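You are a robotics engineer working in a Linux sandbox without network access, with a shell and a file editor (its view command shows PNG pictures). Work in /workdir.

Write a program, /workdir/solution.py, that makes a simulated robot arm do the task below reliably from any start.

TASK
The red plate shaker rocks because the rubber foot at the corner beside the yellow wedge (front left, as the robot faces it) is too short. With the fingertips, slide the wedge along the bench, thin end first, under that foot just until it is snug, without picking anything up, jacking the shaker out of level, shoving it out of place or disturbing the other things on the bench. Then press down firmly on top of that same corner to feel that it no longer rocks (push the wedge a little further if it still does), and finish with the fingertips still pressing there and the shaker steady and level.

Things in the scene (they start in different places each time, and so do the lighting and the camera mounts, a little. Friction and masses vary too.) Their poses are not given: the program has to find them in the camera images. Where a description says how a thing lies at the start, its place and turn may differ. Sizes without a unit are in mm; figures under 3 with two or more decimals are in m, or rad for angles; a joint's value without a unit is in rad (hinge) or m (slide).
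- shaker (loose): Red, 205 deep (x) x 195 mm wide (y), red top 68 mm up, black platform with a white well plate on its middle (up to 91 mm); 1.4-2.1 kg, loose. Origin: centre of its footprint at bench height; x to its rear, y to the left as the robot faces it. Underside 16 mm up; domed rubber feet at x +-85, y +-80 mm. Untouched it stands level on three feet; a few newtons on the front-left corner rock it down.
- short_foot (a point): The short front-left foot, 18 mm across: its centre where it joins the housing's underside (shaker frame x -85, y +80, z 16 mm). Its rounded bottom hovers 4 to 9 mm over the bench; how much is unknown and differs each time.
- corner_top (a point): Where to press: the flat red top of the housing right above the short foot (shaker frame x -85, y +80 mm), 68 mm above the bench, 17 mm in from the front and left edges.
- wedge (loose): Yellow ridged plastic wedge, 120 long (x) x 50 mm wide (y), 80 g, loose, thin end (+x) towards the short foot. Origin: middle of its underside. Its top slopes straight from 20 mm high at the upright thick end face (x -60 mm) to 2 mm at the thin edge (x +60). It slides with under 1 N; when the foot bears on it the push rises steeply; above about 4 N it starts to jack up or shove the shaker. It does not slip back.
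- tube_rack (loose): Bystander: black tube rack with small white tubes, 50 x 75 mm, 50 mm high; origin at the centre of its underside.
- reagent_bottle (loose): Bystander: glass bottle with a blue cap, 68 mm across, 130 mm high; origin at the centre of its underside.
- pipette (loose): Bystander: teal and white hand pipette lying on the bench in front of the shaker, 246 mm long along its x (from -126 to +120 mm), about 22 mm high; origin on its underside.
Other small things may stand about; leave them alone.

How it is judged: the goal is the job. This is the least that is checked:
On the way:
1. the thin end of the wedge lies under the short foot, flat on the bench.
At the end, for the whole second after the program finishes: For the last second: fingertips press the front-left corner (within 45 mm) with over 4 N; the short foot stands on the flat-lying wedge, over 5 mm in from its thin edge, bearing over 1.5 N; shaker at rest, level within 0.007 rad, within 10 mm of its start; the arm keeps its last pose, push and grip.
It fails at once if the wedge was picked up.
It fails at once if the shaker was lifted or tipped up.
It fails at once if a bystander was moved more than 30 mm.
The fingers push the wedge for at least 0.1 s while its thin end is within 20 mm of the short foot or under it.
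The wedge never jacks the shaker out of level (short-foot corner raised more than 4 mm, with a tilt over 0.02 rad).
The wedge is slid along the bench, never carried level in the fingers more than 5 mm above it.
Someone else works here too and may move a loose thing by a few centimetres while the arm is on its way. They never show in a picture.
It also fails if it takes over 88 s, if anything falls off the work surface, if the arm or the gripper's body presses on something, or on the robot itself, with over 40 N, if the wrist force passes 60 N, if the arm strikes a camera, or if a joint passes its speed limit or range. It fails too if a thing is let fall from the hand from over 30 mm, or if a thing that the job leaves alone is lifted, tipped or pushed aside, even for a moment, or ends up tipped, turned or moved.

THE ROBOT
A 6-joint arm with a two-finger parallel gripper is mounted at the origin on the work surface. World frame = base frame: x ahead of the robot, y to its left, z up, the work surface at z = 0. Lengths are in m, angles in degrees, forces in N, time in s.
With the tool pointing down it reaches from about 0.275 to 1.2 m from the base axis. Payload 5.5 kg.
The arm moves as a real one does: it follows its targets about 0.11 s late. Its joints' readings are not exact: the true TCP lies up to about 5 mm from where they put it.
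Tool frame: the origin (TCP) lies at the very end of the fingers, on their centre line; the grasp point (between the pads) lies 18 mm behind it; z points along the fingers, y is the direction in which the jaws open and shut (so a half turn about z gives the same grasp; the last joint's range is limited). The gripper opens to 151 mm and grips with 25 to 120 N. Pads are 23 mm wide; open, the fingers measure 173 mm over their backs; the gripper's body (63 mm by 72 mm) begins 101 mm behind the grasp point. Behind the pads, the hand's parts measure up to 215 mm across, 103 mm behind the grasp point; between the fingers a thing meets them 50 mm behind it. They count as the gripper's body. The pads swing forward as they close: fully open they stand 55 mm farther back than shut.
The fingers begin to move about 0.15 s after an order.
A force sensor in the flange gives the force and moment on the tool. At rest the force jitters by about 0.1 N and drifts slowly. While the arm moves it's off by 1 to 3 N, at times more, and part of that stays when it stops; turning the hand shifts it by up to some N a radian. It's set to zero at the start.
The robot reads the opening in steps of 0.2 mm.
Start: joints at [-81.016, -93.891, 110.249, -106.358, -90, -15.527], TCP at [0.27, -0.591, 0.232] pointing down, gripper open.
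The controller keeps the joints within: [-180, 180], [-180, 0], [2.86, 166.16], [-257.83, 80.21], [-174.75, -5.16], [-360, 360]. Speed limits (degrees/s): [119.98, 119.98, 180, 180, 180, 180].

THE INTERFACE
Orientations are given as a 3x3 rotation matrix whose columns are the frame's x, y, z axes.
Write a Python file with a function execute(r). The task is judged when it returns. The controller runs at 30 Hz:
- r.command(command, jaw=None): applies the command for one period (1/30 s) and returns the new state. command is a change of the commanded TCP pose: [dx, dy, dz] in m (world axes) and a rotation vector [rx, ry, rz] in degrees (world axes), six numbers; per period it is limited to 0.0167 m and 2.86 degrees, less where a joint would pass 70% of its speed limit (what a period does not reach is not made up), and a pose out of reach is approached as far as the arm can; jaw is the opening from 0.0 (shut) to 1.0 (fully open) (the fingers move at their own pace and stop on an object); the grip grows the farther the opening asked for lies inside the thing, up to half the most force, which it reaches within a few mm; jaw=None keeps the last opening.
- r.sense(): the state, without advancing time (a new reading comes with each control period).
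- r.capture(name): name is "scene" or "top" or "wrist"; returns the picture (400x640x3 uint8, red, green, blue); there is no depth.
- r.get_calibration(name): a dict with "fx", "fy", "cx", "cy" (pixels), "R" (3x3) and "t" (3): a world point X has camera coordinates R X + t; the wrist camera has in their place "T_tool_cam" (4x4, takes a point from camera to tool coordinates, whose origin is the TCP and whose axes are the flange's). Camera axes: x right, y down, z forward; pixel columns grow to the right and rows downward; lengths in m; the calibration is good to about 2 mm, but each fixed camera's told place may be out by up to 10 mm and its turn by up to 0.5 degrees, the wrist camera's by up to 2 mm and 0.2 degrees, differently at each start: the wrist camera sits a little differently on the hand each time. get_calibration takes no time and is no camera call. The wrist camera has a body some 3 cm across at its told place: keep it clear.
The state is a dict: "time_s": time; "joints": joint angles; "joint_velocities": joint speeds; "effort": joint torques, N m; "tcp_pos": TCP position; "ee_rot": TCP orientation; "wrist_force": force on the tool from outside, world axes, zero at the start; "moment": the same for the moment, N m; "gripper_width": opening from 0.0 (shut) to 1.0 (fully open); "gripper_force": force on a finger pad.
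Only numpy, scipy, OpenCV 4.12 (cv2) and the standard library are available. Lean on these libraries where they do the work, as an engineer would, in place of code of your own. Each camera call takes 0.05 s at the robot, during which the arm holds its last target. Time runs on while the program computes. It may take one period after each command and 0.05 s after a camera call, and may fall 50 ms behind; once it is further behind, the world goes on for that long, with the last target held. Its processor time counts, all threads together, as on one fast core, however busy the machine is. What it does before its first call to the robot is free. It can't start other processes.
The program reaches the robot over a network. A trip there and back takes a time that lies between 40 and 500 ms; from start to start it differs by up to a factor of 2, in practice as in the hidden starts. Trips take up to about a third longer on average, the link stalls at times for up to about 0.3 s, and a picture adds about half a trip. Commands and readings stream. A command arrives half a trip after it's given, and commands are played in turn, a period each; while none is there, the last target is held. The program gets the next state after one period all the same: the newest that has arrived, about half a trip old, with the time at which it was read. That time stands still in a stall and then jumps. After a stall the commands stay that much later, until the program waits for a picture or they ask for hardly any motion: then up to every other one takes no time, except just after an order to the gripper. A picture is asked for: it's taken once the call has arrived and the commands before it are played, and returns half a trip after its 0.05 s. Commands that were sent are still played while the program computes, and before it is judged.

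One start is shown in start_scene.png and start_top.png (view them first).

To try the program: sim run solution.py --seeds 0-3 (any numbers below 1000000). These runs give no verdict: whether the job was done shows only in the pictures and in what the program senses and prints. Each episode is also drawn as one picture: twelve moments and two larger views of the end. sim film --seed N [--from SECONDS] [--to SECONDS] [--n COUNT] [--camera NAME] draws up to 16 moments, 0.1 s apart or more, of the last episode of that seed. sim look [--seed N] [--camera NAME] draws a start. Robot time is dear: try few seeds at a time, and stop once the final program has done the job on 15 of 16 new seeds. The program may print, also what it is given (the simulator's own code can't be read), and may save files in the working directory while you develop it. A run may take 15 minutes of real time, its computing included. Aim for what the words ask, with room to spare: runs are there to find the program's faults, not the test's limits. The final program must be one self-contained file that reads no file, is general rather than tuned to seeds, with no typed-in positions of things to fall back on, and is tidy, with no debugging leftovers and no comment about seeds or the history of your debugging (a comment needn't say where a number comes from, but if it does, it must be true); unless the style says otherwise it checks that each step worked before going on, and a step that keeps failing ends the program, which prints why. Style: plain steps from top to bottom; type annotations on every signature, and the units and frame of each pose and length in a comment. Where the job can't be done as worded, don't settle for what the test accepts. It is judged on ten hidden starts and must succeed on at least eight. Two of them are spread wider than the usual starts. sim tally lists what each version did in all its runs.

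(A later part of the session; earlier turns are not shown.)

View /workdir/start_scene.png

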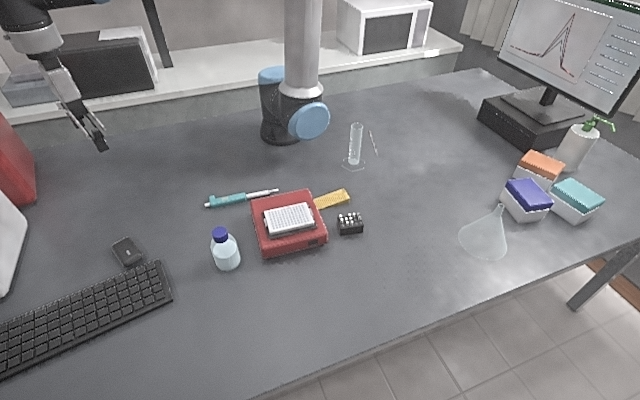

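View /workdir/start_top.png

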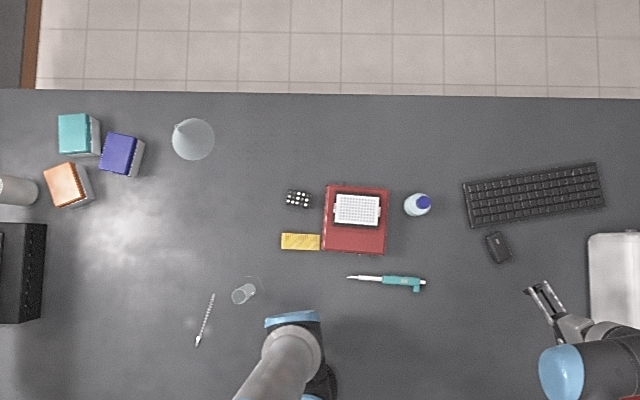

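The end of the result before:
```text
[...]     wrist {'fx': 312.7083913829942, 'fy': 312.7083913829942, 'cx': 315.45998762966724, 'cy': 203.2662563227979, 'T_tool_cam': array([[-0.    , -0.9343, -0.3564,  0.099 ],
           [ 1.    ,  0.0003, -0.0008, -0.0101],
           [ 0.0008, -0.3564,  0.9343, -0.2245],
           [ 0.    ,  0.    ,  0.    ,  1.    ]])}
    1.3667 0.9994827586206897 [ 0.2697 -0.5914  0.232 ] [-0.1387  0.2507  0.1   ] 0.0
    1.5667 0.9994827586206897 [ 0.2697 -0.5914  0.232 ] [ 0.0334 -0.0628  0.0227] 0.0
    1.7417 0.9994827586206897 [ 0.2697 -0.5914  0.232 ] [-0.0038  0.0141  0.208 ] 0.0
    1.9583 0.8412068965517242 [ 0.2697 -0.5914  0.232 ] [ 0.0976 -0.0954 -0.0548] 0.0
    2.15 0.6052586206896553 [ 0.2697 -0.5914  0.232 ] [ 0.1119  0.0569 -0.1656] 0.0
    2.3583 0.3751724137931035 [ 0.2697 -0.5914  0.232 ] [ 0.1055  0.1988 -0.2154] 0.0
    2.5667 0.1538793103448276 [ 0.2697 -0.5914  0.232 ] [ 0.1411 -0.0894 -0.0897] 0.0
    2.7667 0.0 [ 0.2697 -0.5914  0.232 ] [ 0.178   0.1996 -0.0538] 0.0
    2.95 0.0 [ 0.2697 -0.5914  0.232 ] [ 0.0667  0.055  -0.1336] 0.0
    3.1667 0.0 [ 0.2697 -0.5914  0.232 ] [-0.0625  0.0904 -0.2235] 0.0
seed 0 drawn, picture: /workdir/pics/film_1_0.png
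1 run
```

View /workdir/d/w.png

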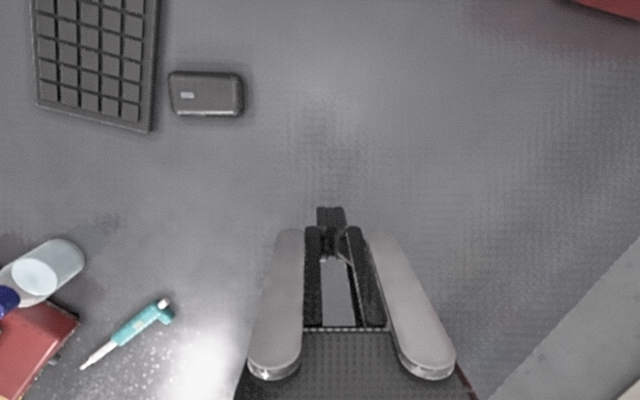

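```bash
cd /workdir; cat > p1.py <<'E'
import numpy as np, cv2, pickle, time
from scipy.spatial.transform import Rotation as Rot
def back(c,uv,z):
    R=np.array(c['R']);o=-R.T@c['t'];d=np.c_[(uv[:,0]-c['cx'])/c['fx'],(uv[:,1]-c['cy'])/c['fy'],np.ones(len(uv))]@R
    return (o+d*((z-o[2])/d[:,2])[:,None])[:,:2]
def execute(r):
    np.set_printoptions(precision=4,suppress=True)
    log=[];pics=[];s=r.sense();P=[s['tcp_pos'].copy(),s['ee_rot'].copy()];tag=['']
    def step(d,w=np.zeros(3),jaw=None):
        s=r.command([*d,*w],jaw);P[0]=P[0]+d;P[1]=Rot.from_rotvec(w,degrees=True).as_matrix()@P[1];log.append((tag[0],P[0],s));return s
    def wait(n):
        for i in range(n):step(np.zeros(3))
    def move(p,R=None,v=.3):
        d=p-P[0];w=np.zeros(3) if R is None else Rot.from_matrix(R@P[1].T).as_rotvec(degrees=True)
        n=int(max(np.linalg.norm(d)/v*45,np.linalg.norm(w)/1.2,12));u=np.diff((1-np.cos(np.linspace(0,np.pi,n+1)))/2)
        for k in u:step(d*k,w*k)
    def pic():
        wait(10);im=r.capture('wrist');s=step(np.zeros(3));pics.append((im,s))
    step(np.zeros(3),jaw=0.13)
    c=r.get_calibration('top');im=r.capture('top');h=cv2.cvtColor(im,cv2.COLOR_RGB2HSV)
    m=cv2.inRange(h,(18,80,90),(35,255,255));n,l,st,_=cv2.connectedComponentsWithStats(m);k=1+st[1:,4].argmax()
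    xy=back(c,np.argwhere(l==k)[:,::-1],.011);w=xy.mean(0);a=np.linalg.svd(xy-w,full_matrices=False)[2][0];a*=-np.sign(a[1]);print(w,a)
    a=np.r_[a,0];R=np.c_[a,np.cross([0,0,-1],a),[0,0,-1]];w=np.r_[w,0];Z=np.array([0,0,1.])
    tag[0]='go';move(w+.03*a+.23*Z,R);pic();move(w+.03*a+.13*Z);pic();move(w-.10*a+.10*Z);pic();move(w-.10*a+.035*Z);pic()
    top2=r.capture('top')
    tag[0]='rest';wait(30)
    for v in (.002,.005,-.015):
        tag[0]=str(v)
        for i in range(90 if v>0 else 40):step(a*v/30)
        wait(40)
    pickle.dump(dict(log=log,pics=pics,top=(c,im,top2),wc=r.get_calibration('wrist')),open(f'd/p1_{w[0]*1000:.0f}.pkl','wb'))
E
sim run p1.py --seeds 0-2; ls d; python3 -c "
import pickle,glob,cv2,numpy as np
D=[pickle.load(open(f,'rb')) for f in sorted(glob.glob('d/p1_*'))]
cv2.imwrite('m.png',np.vstack([np.hstack([p[0] for p in d['pics'][1:]]) for d in D])[...,::-1])
import matplotlib"
```

View /workdir/m.png

```text
seed 0: ran (23.89 s)
  peaks (forces smoothed over 0.04 s; joint_speed as a share of its limit): {'wrist_N': 2.8, 'joint_speed': 0.29}
  printed:
    [0.6538 0.1221] [-0.2934 -0.956 ]
seed 1: ran (23.82 s)
  peaks (forces smoothed over 0.04 s; joint_speed as a share of its limit): {'wrist_N': 2.85, 'joint_speed': 0.32}
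  printed:
    [0.4784 0.1037] [ 0.2578 -0.9662]
seed 2: ran (23.35 s)
  peaks (forces smoothed over 0.04 s; joint_speed as a share of its limit): {'wrist_N': 3.14, 'joint_speed': 0.3}
  printed:
    [0.6439 0.032 ] [-0.3533 -0.9355]
seed 0 drawn, picture: /workdir/pics/film_4_0.png
seed 1 drawn, picture: /workdir/pics/film_4_1.png
seed 2 drawn, picture: /workdir/pics/film_4_2.png
3 run
p0.pkl
p1_478.pkl
p1_644.pkl
p1_654.pkl
w.png
Traceback (most recent call last):
  File "<string>", line 5, in <module>
    import matplotlib
ModuleNotFoundError: No module named 'matplotlib'
```

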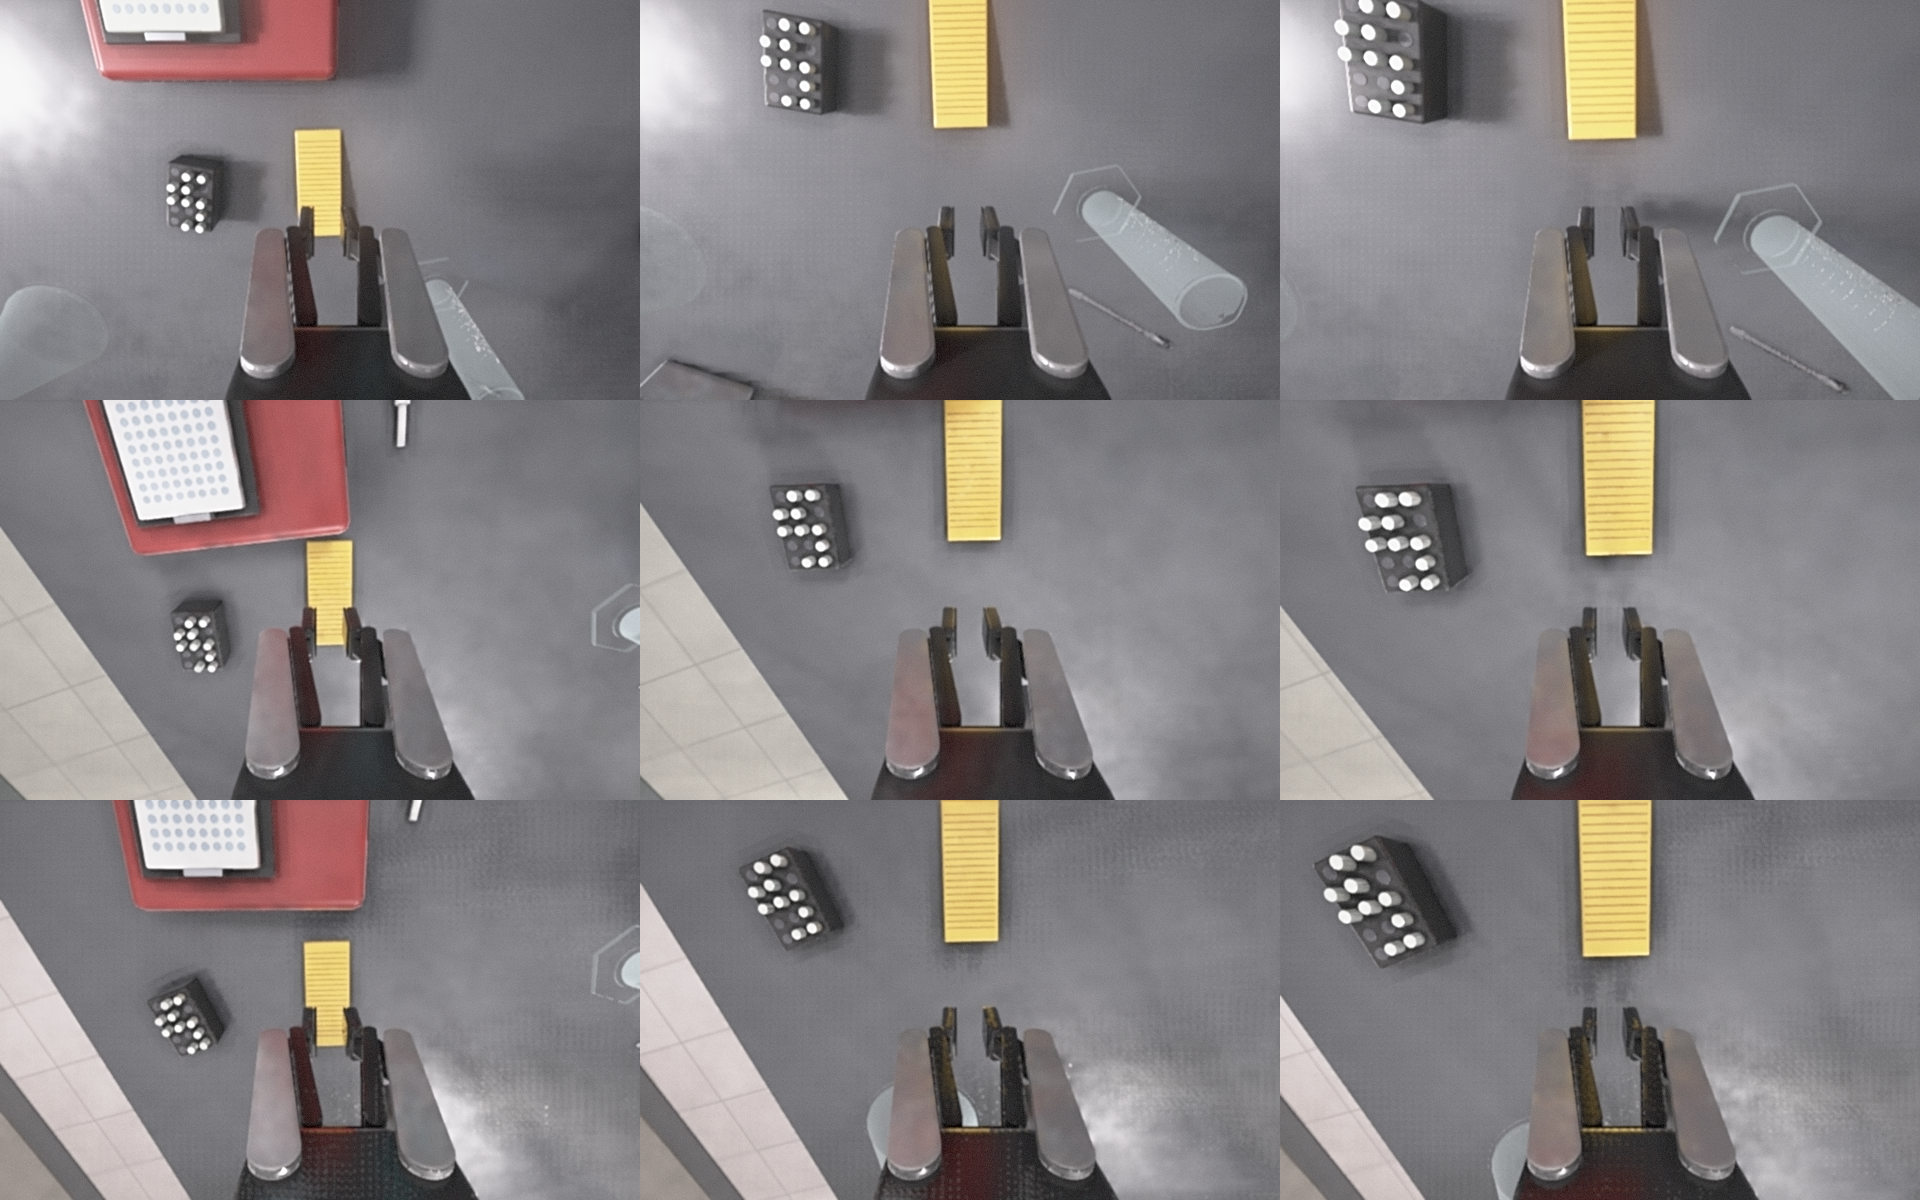

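```bash
cd /workdir; cat > plot.py <<'E'
import cv2,numpy as np
def plot(x,ys,W=900,H=300,title=''):
    im=np.full((H,W,3),255,np.uint8);x=np.asarray(x);lo=min(np.min(y) for y in ys);hi=max(np.max(y) for y in ys)+1e-9
    X=lambda v:50+(v-x.min())/(np.ptp(x)+1e-9)*(W-60);Y=lambda v:H-20-(v-lo)/(hi-lo)*(H-35)
    def ticks(a,b):
        s=10**np.floor(np.log10((b-a)/4+1e-12));s*=[k for k in(1,2,5,10) if (b-a)/s/k<14][0];return np.arange(np.ceil(a/s)*s,b,s)
    for t in ticks(lo,hi):cv2.line(im,(50,int(Y(t))),(W,int(Y(t))),(220,)*3);cv2.putText(im,f'{t:.4g}',(2,int(Y(t))),0,.4,(0,0,0))
    for t in ticks(x.min(),x.max()):cv2.line(im,(int(X(t)),0),(int(X(t)),H-20),(220,)*3);cv2.putText(im,f'{t:.4g}',(int(X(t)),H-5),0,.4,(0,0,0))
    for y,c in zip(ys,[(0,0,255),(0,160,0),(255,0,0),(0,0,0)]):cv2.polylines(im,[np.c_[X(x),Y(np.asarray(y))].astype(np.int32)],False,c)
    cv2.putText(im,title,(60,12),0,.5,(0,0,0));return im
E
python3 -c "
import pickle,glob,cv2,numpy as np
from plot import *
D=[pickle.load(open(f,'rb')) for f in sorted(glob.glob('d/p1_*'))]
o=[]
for d in D:
    L=d['log'];t=np.array([l[2]['time_s'] for l in L]);R=L[-1][2]['ee_rot'];F=np.array([l[2]['wrist_force'] for l in L])@R;p=np.array([l[2]['tcp_pos'] for l in L]);c=np.array([l[1] for l in L])
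    k=np.array([l[0]!='go' for l in L]);k[0]=0
    o.append(np.hstack([plot(t,F.T),plot(t[k],[*((p-c[-1])@R*1e3)[k].T,((c-c[-1])@R*1e3)[k,0]])]))
    print((p-c)[-1],p[-15:].std(0))
cv2.imwrite('m.png',np.vstack(o))
cv2.imwrite('m2.png',np.vstack([np.hstack([d['pics'][0][0],d['top'][1],d['top'][2]]) for d in D])[...,::-1])"
```

View /workdir/m.png

View /workdir/m2.png

```text
[-2.20441270e-06  1.62934314e-06  2.87446997e-06] [2.97493517e-06 1.84879220e-06 2.50828999e-06]
[-2.07100933e-06 -5.36346501e-06  3.90165459e-06] [2.68582053e-06 1.77919017e-06 2.54277191e-06]
[ 2.03399557e-06 -4.59599139e-06  6.80766299e-06] [2.64552714e-06 2.32232299e-06 2.48312009e-06]
```

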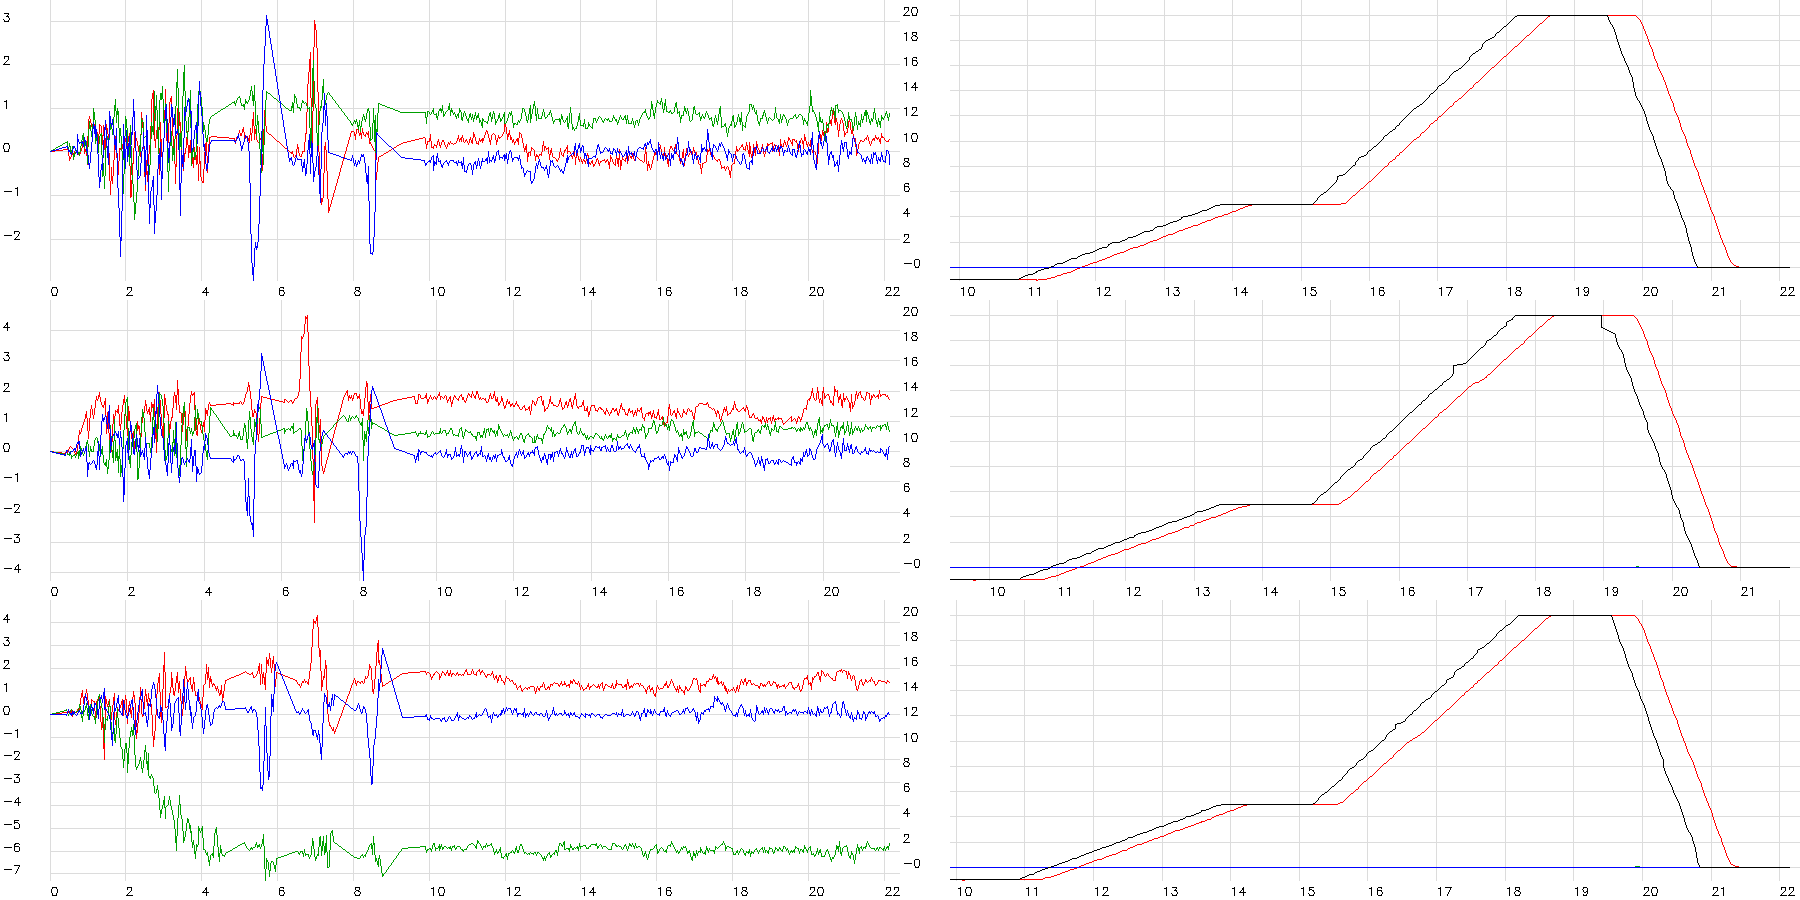

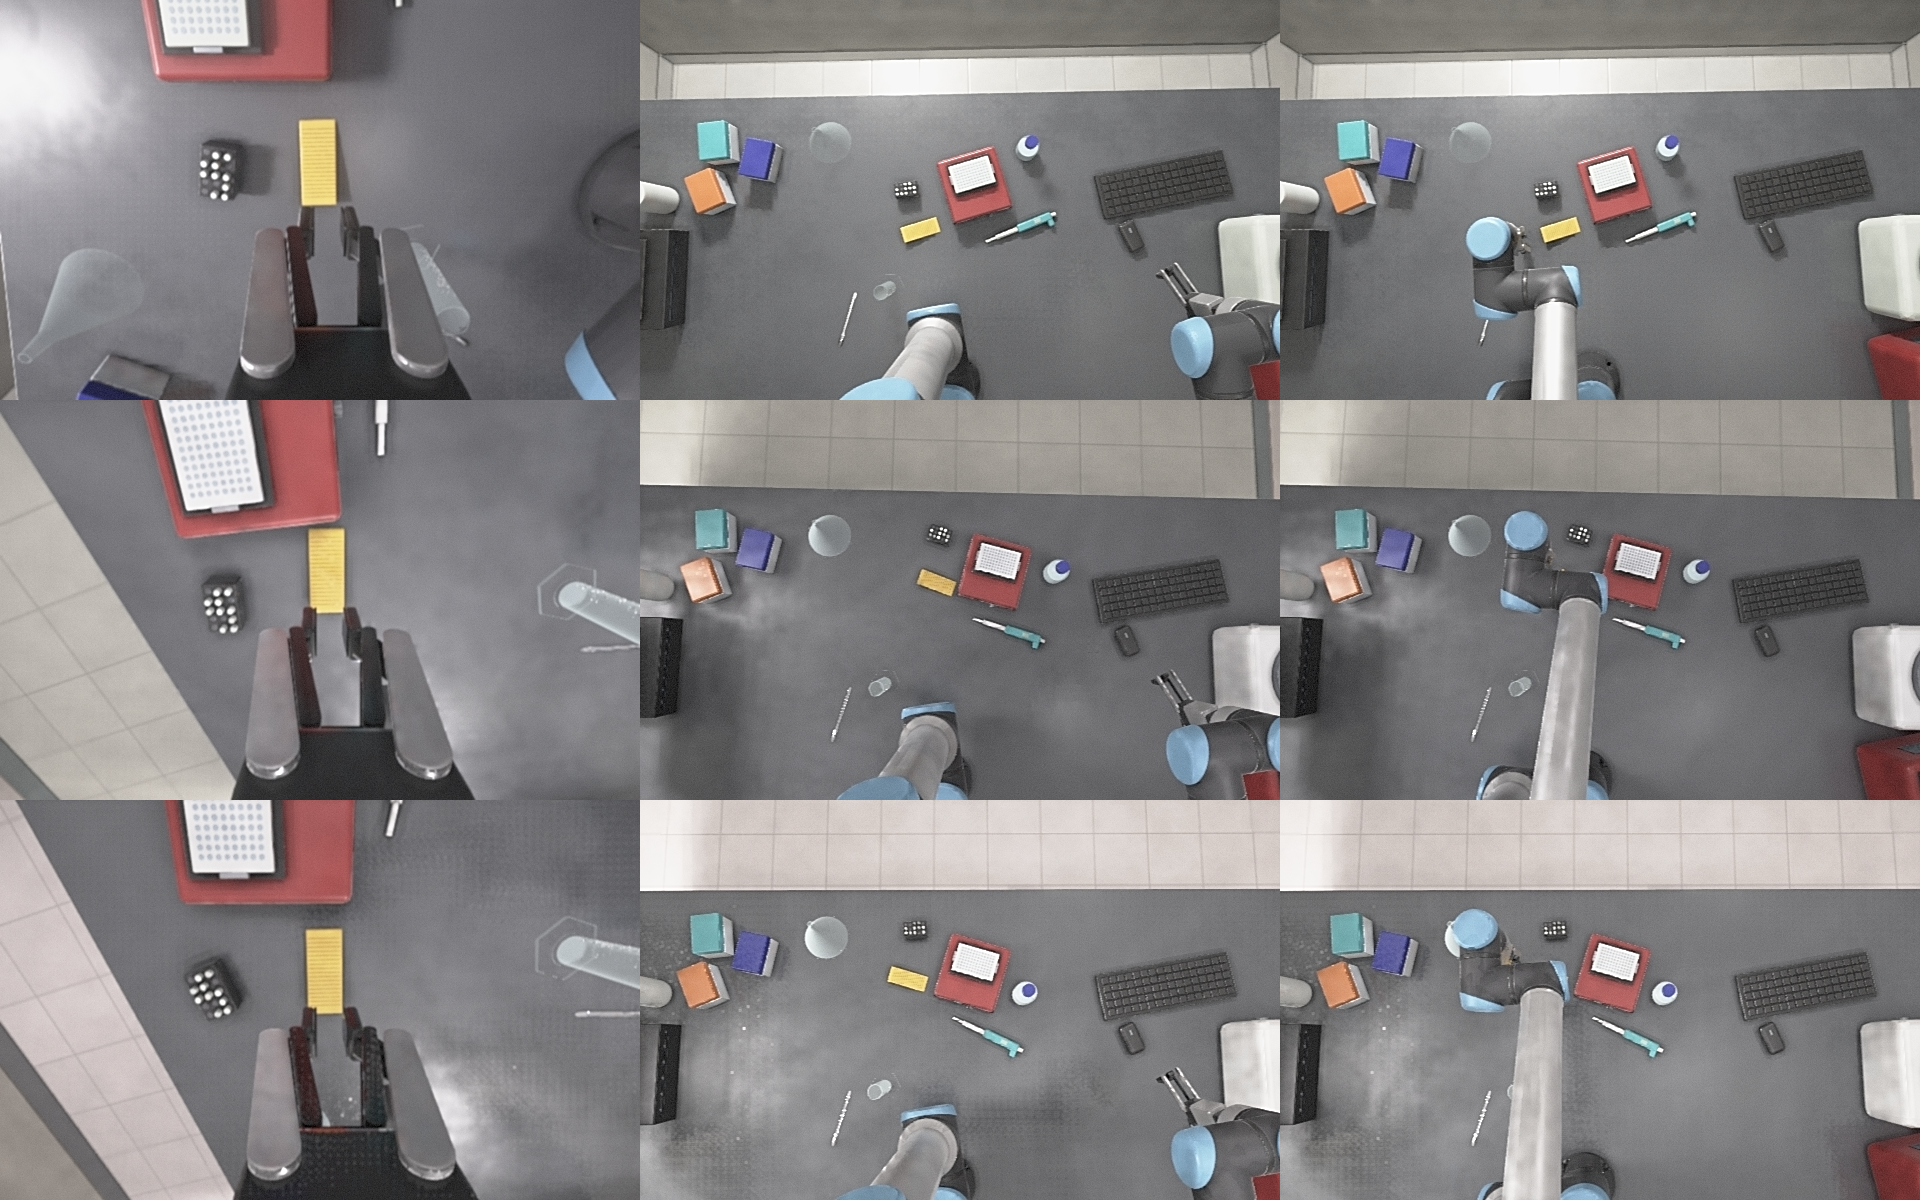

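```bash
cd /workdir; cat > vis.py <<'E'
from dataclasses import dataclass
from typing import Any

import cv2
import numpy as np
from scipy.optimize import least_squares
from scipy.spatial import ConvexHull
from scipy.spatial.transform import Rotation

Array = np.ndarray

@dataclass
class View:
    image: Array
    focal: Array
    centre: Array
    rotation: Array
    position: Array

    def project(self, points):
        local = (points - self.position) @ self.rotation
        return local[:, :2] / local[:, 2:] * self.focal + self.centre

    def on_plane(self, pixels, height):
        rays = np.c_[(pixels - self.centre) / self.focal, np.ones(len(pixels))] @ self.rotation.T
        return (self.position + rays * (height - self.position[2]) / rays[:, 2:])[:, :2]

def place(pose, points):
    return Rotation.from_euler("z", pose[2]).apply(points) + [pose[0], pose[1], 0.0]

def housing(r=.008,e=.005):
    out=[]
    for sx in(-1,1):
        for sy in(-1,1):
            for a in np.linspace(0,np.pi/2,4):
                for ins,z in ((0,.018),(0,.068-e),(.3*e,.068-.3*e),(e,.068)):
                    out.append([sx*(.1025-r+(r-ins)*np.cos(a)),sy*(.0975-r+(r-ins)*np.sin(a)),z])
    return np.array(out)
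WEDGE=np.array([[x,y,z] for x,t in((-.06,.02),(.06,.002)) for y in(-.025,.025) for z in(0,t)])
def red(im):
    h=cv2.cvtColor(im,cv2.COLOR_RGB2HSV)
    return cv2.inRange(h,(0,70,45),(7,255,255))|cv2.inRange(h,(168,70,45),(180,255,255))
def yellow(im):
    return cv2.inRange(cv2.cvtColor(im,cv2.COLOR_RGB2HSV),(17,70,110),(35,255,255))
def outline(m):
    c=max(cv2.findContours(m,cv2.RETR_EXTERNAL,cv2.CHAIN_APPROX_NONE)[0],key=cv2.contourArea)[:,0].astype(float)
    return c
def fit(v,c,model,pose,z=False):
    c=c[np.all((c>2)&(c<[637,397]),axis=1)]
    def res(p):
        e=ConvexHull(v.project(place(p,model)+[0,0,p[3] if z else 0])).equations
        return (c@e[:,:2].T+e[:,2]).max(1)+.5
    p=np.r_[pose,0] if z else pose
    p=least_squares(res,p,loss='soft_l1',x_scale=[.001,.001,.01,.001][:len(p)],max_nfev=20).x
    o=least_squares(res,p,loss='cauchy',x_scale=[.001,.001,.01,.001][:len(p)],max_nfev=20)
    return o.x,np.mean(abs(o.fun)<1.5),np.median(o.fun)
E
cat > t1.py <<'E'
from vis import *
import pickle,glob,time
np.set_printoptions(precision=4,suppress=True)
rows=[]
for f in sorted(glob.glob('d/p1_*')):
    d=pickle.load(open(f,'rb'));c=d['top'][0];w=d['wc'];T=w['T_tool_cam']
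    V=[View(d['top'][1],np.array([c['fx'],c['fy']]),np.array([c['cx'],c['cy']]),c['R'].T,-c['R'].T@c['t'])]
    for im,s in d['pics']:V.append(View(im,np.array([w['fx'],w['fy']]),np.array([w['cx'],w['cy']]),s['ee_rot']@T[:3,:3],s['tcp_pos']+s['ee_rot']@T[:3,3]))
    row=[]
    for i,v in enumerate(V):
        o=cv2.resize(v.image,None,fx=2,fy=2)
        for nm,col,M in(('w',yellow,WEDGE),('s',red,housing())):
            if nm=='s' and i>2:continue
            m=col(v.image)
            if i==0:m[:,560:]=0
            cc=outline(m)
            if i==0:globals()[nm+'p']=np.r_[v.on_plane(cc,.04).mean(0),-1.57*(nm=='w')]
            t=time.time();p,q,b=fit(v,cc,M,globals()[nm+'p']);t=time.time()-t;globals()[nm+'p']=p
            print(f,i,nm,p,round(q,2),round(b,2),round(t,3),fit(v,cc,M,p,True)[0])
            cv2.polylines(o,[cv2.convexHull((v.project(place(p,M))*2+1).astype(np.int32))],True,(0,255,0))
            k=(cc*2+1).astype(int);o[k[:,1],k[:,0]]=(0,0,255)
        if i in(1,2,4):row.append(o[:520,160:760])
    rows.append(np.hstack(row))
cv2.imwrite('m.png',np.vstack(rows)[...,::-1])
E
python3 t1.py
```

View /workdir/m.png

```text
d/p1_478.pkl 0 w [ 0.4793  0.1029 -1.2761] 0.93 0.68 0.019 [ 0.4765  0.0951 -1.2779  0.0777]
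d/p1_478.pkl 0 s [ 0.6162 -0.0741  0.2682] 0.75 -0.48 0.026 [ 0.6185 -0.0756  0.2697 -0.0301]
d/p1_478.pkl 1 w [ 0.4905  0.0823 -1.2792] 0.56 0.9 0.022 [ 0.4927  0.0794 -1.2894  0.0232]
d/p1_478.pkl 1 s [ 0.6246 -0.0961  0.263 ] 0.43 -4.01 0.026 [ 0.6288 -0.0951  0.2613 -0.011 ]
d/p1_478.pkl 2 w [ 0.4897  0.0828 -1.2843] 0.52 0.27 0.021 [ 0.4911  0.0812 -1.2839  0.0127]
d/p1_478.pkl 2 s [ 0.6236 -0.0961  0.2619] 0.46 -2.65 0.021 [ 0.6285 -0.0948  0.2599 -0.0119]
d/p1_478.pkl 3 w [ 0.4908  0.0872 -1.2522] 0.51 1.43 0.019 [ 0.4917  0.0847 -1.2863  0.0195]
d/p1_478.pkl 4 w [ 0.4907  0.0874 -1.2428] 0.52 1.29 0.019 [ 0.4912  0.0849 -1.2828  0.0147]
d/p1_644.pkl 0 w [ 0.6445  0.0322 -1.9167] 1.0 0.43 0.01 [ 0.637   0.0305 -1.9173  0.0498]
d/p1_644.pkl 0 s [ 0.6779 -0.1564 -0.2484] 1.0 -0.43 0.013 [ 0.6812 -0.1584 -0.2491 -0.0177]
d/p1_644.pkl 1 w [ 0.6344  0.0238 -1.8878] 0.65 1.02 0.017 [ 0.6344  0.0204 -1.9123  0.0184]
d/p1_644.pkl 1 s [ 0.667  -0.164  -0.2492] 0.57 -0.77 0.017 [ 0.6676 -0.1639 -0.2485 -0.0022]
d/p1_644.pkl 2 w [ 0.6365  0.0242 -1.972 ] 0.53 0.32 0.025 [ 0.6339  0.0235 -1.8852  0.0053]
d/p1_644.pkl 2 s [ 0.6665 -0.1634 -0.2483] 0.5 -1.54 0.019 [ 0.6677 -0.1633 -0.2486 -0.0026]
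d/p1_644.pkl 3 w [ 0.6362  0.0268 -1.9087] 0.57 0.81 0.017 [ 0.6354  0.0244 -1.9096  0.0148]
d/p1_644.pkl 4 w [ 0.6358  0.0268 -1.9117] 0.56 0.76 0.013 [ 0.6351  0.0248 -1.9094  0.0097]
d/p1_654.pkl 0 w [ 0.6532  0.12   -1.8627] 0.95 0.58 0.012 [ 0.642   0.1112 -1.8602  0.0717]
d/p1_654.pkl 0 s [ 0.6644 -0.0887 -0.2928] 0.97 -0.42 0.011 [ 0.6678 -0.0895 -0.2934 -0.0182]
d/p1_654.pkl 1 w [ 0.6475  0.1131 -1.8468] 0.54 0.59 0.012 [ 0.648   0.1091 -1.8452  0.0222]
d/p1_654.pkl 1 s [ 0.6608 -0.0954 -0.2968] 0.59 -0.49 0.014 [ 0.6611 -0.0954 -0.2969 -0.0013]
d/p1_654.pkl 2 w [ 0.6495  0.1129 -1.8571] 0.49 0.47 0.014 [ 0.6484  0.1104 -1.8834  0.0128]
d/p1_654.pkl 2 s [ 0.6604 -0.095  -0.2929] 0.59 -0.75 0.013 [ 0.6608 -0.095  -0.2933 -0.0014]
d/p1_654.pkl 3 w [ 0.6495  0.1164 -1.8433] 0.58 0.8 0.01 [ 0.6486  0.1139 -1.8429  0.0156]
d/p1_654.pkl 4 w [ 0.6489  0.1166 -1.8459] 0.59 0.7 0.009 [ 0.648   0.1143 -1.8444  0.0116]
```

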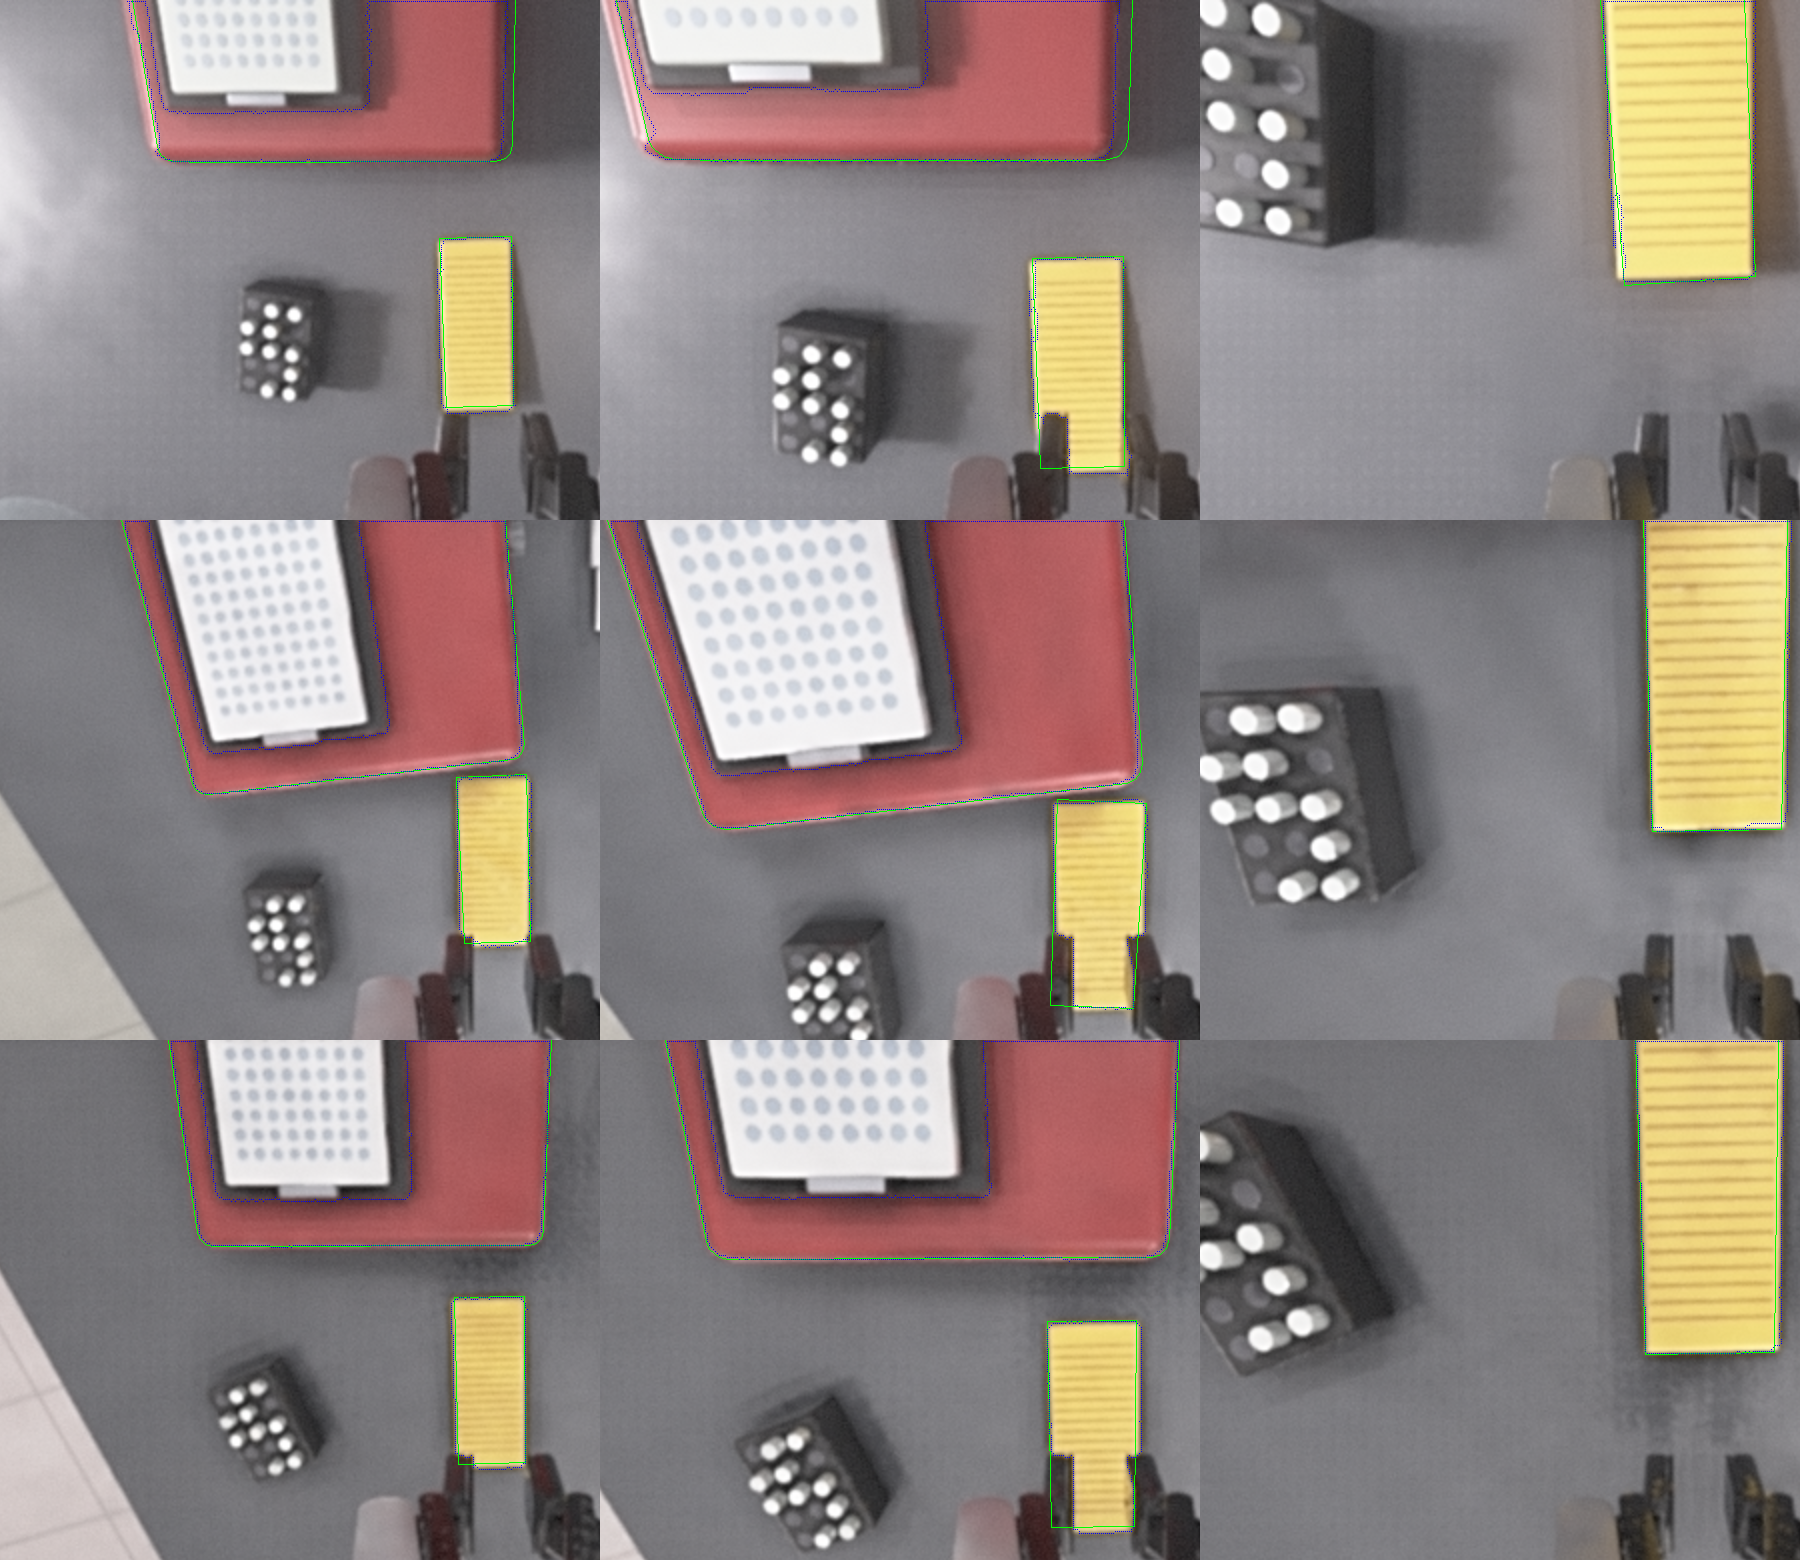

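```bash
cd /workdir; python3 - <<'E'
s=open('vis.py').read()
s=s[:s.index('def red')]+'''
def red(im):
    _,a,b=cv2.split(cv2.cvtColor(im,cv2.COLOR_RGB2LAB).astype(np.int16)-128)
    return ((a>14)&(b<a)&(b>-a//3)).astype(np.uint8)
def yellow(im):
    _,a,b=cv2.split(cv2.cvtColor(im,cv2.COLOR_RGB2LAB).astype(np.int16)-128)
    return ((b>25)&(2*abs(a)<b)).astype(np.uint8)
def outline(m):
    c=max(cv2.findContours(m,cv2.RETR_EXTERNAL,cv2.CHAIN_APPROX_NONE)[0],key=cv2.contourArea)[:,0].astype(float)
    e=ConvexHull(c).equations
    return c[(c@e[:,:2].T+e[:,2]).max(1)>-2.5]
def fit(v,c,model,pose,z=False):
    c=c[np.all((c>2)&(c<[637,397]),axis=1)]
    def res(p):
        e=ConvexHull(v.project(place(p,model))).equations
        return (c@e[:,:2].T+e[:,2]).max(1)+.5-p[3]
    o=least_squares(res,np.r_[pose,0],loss='soft_l1',x_scale=[.001,.001,.01,1],max_nfev=20)
    return o.x[:3],np.mean(abs(o.fun)<1.5),o.x[3]
'''
open('vis.py','w').write(s)
E
sed -i 's/,fit(v,cc,M,p,True)\[0\]/,np.median(cv2.cvtColor(v.image,cv2.COLOR_RGB2LAB)[m>0],0)-128/' t1.py; python3 t1.py
```

View /workdir/m.png

```text
d/p1_478.pkl 0 w [ 0.4782  0.1029 -1.2705] 1.0 0.13 0.011 [95. -5. 45.]
d/p1_478.pkl 0 s [ 0.6179 -0.0738  0.2691] 0.98 -0.43 0.012 [ 3. 31. 14.]
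d/p1_478.pkl 1 w [ 0.4906  0.0845 -1.2886] 1.0 0.24 0.018 [92. -3. 46.]
d/p1_478.pkl 1 s [ 0.6298 -0.0942  0.2641] 1.0 -0.56 0.023 [ 0. 31. 12.]
d/p1_478.pkl 2 w [ 0.4899  0.0846 -1.281 ] 0.98 0.41 0.009 [96. -4. 45.]
d/p1_478.pkl 2 s [ 0.6289 -0.0936  0.2667] 0.98 -1.24 0.013 [ 6. 32. 13.]
d/p1_478.pkl 3 w [ 0.4907  0.0848 -1.2806] 0.97 0.87 0.008 [98. -4. 46.]
d/p1_478.pkl 4 w [ 0.4904  0.085  -1.2774] 0.97 1.08 0.008 [103.  -5.  46.]
d/p1_644.pkl 0 w [ 0.6441  0.032  -1.9141] 1.0 -0.28 0.007 [64.  3. 41.]
d/p1_644.pkl 0 s [ 0.6788 -0.156  -0.2463] 1.0 -0.43 0.009 [-19.  27.  12.]
d/p1_644.pkl 1 w [ 0.6354  0.0248 -1.9131] 0.99 -0.01 0.01 [89. -2. 45.]
d/p1_644.pkl 1 s [ 0.6678 -0.1625 -0.2485] 1.0 -0.32 0.013 [-2. 34. 15.]
d/p1_644.pkl 2 w [ 0.6354  0.0252 -1.9199] 0.88 0.04 0.005 [90. -2. 44.]
d/p1_644.pkl 2 s [ 0.6676 -0.1621 -0.2485] 1.0 -0.59 0.009 [-3. 33. 14.]
d/p1_644.pkl 3 w [ 0.635   0.0255 -1.912 ] 1.0 0.49 0.005 [93. -3. 44.]
d/p1_644.pkl 4 w [ 0.6348  0.0259 -1.913 ] 1.0 0.6 0.005 [92. -2. 43.]
d/p1_654.pkl 0 w [ 0.6534  0.1213 -1.8598] 1.0 0.17 0.005 [92. -3. 45.]
d/p1_654.pkl 0 s [ 0.6653 -0.0886 -0.2949] 1.0 -0.18 0.009 [ 2. 30. 14.]
d/p1_654.pkl 1 w [ 0.649   0.1142 -1.846 ] 0.97 0.23 0.008 [79.  0. 44.]
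d/p1_654.pkl 1 s [ 0.6613 -0.0949 -0.2917] 1.0 -0.24 0.008 [-9. 31. 13.]
d/p1_654.pkl 2 w [ 0.6489  0.1145 -1.8743] 0.92 0.33 0.005 [85. -1. 45.]
d/p1_654.pkl 2 s [ 0.6607 -0.0947 -0.2928] 1.0 -0.18 0.006 [-3. 32. 14.]
d/p1_654.pkl 3 w [ 0.6481  0.1153 -1.848 ] 1.0 0.79 0.007 [85. -1. 44.]
d/p1_654.pkl 4 w [ 0.6477  0.1158 -1.8435] 1.0 0.87 0.004 [89. -1. 44.]
```

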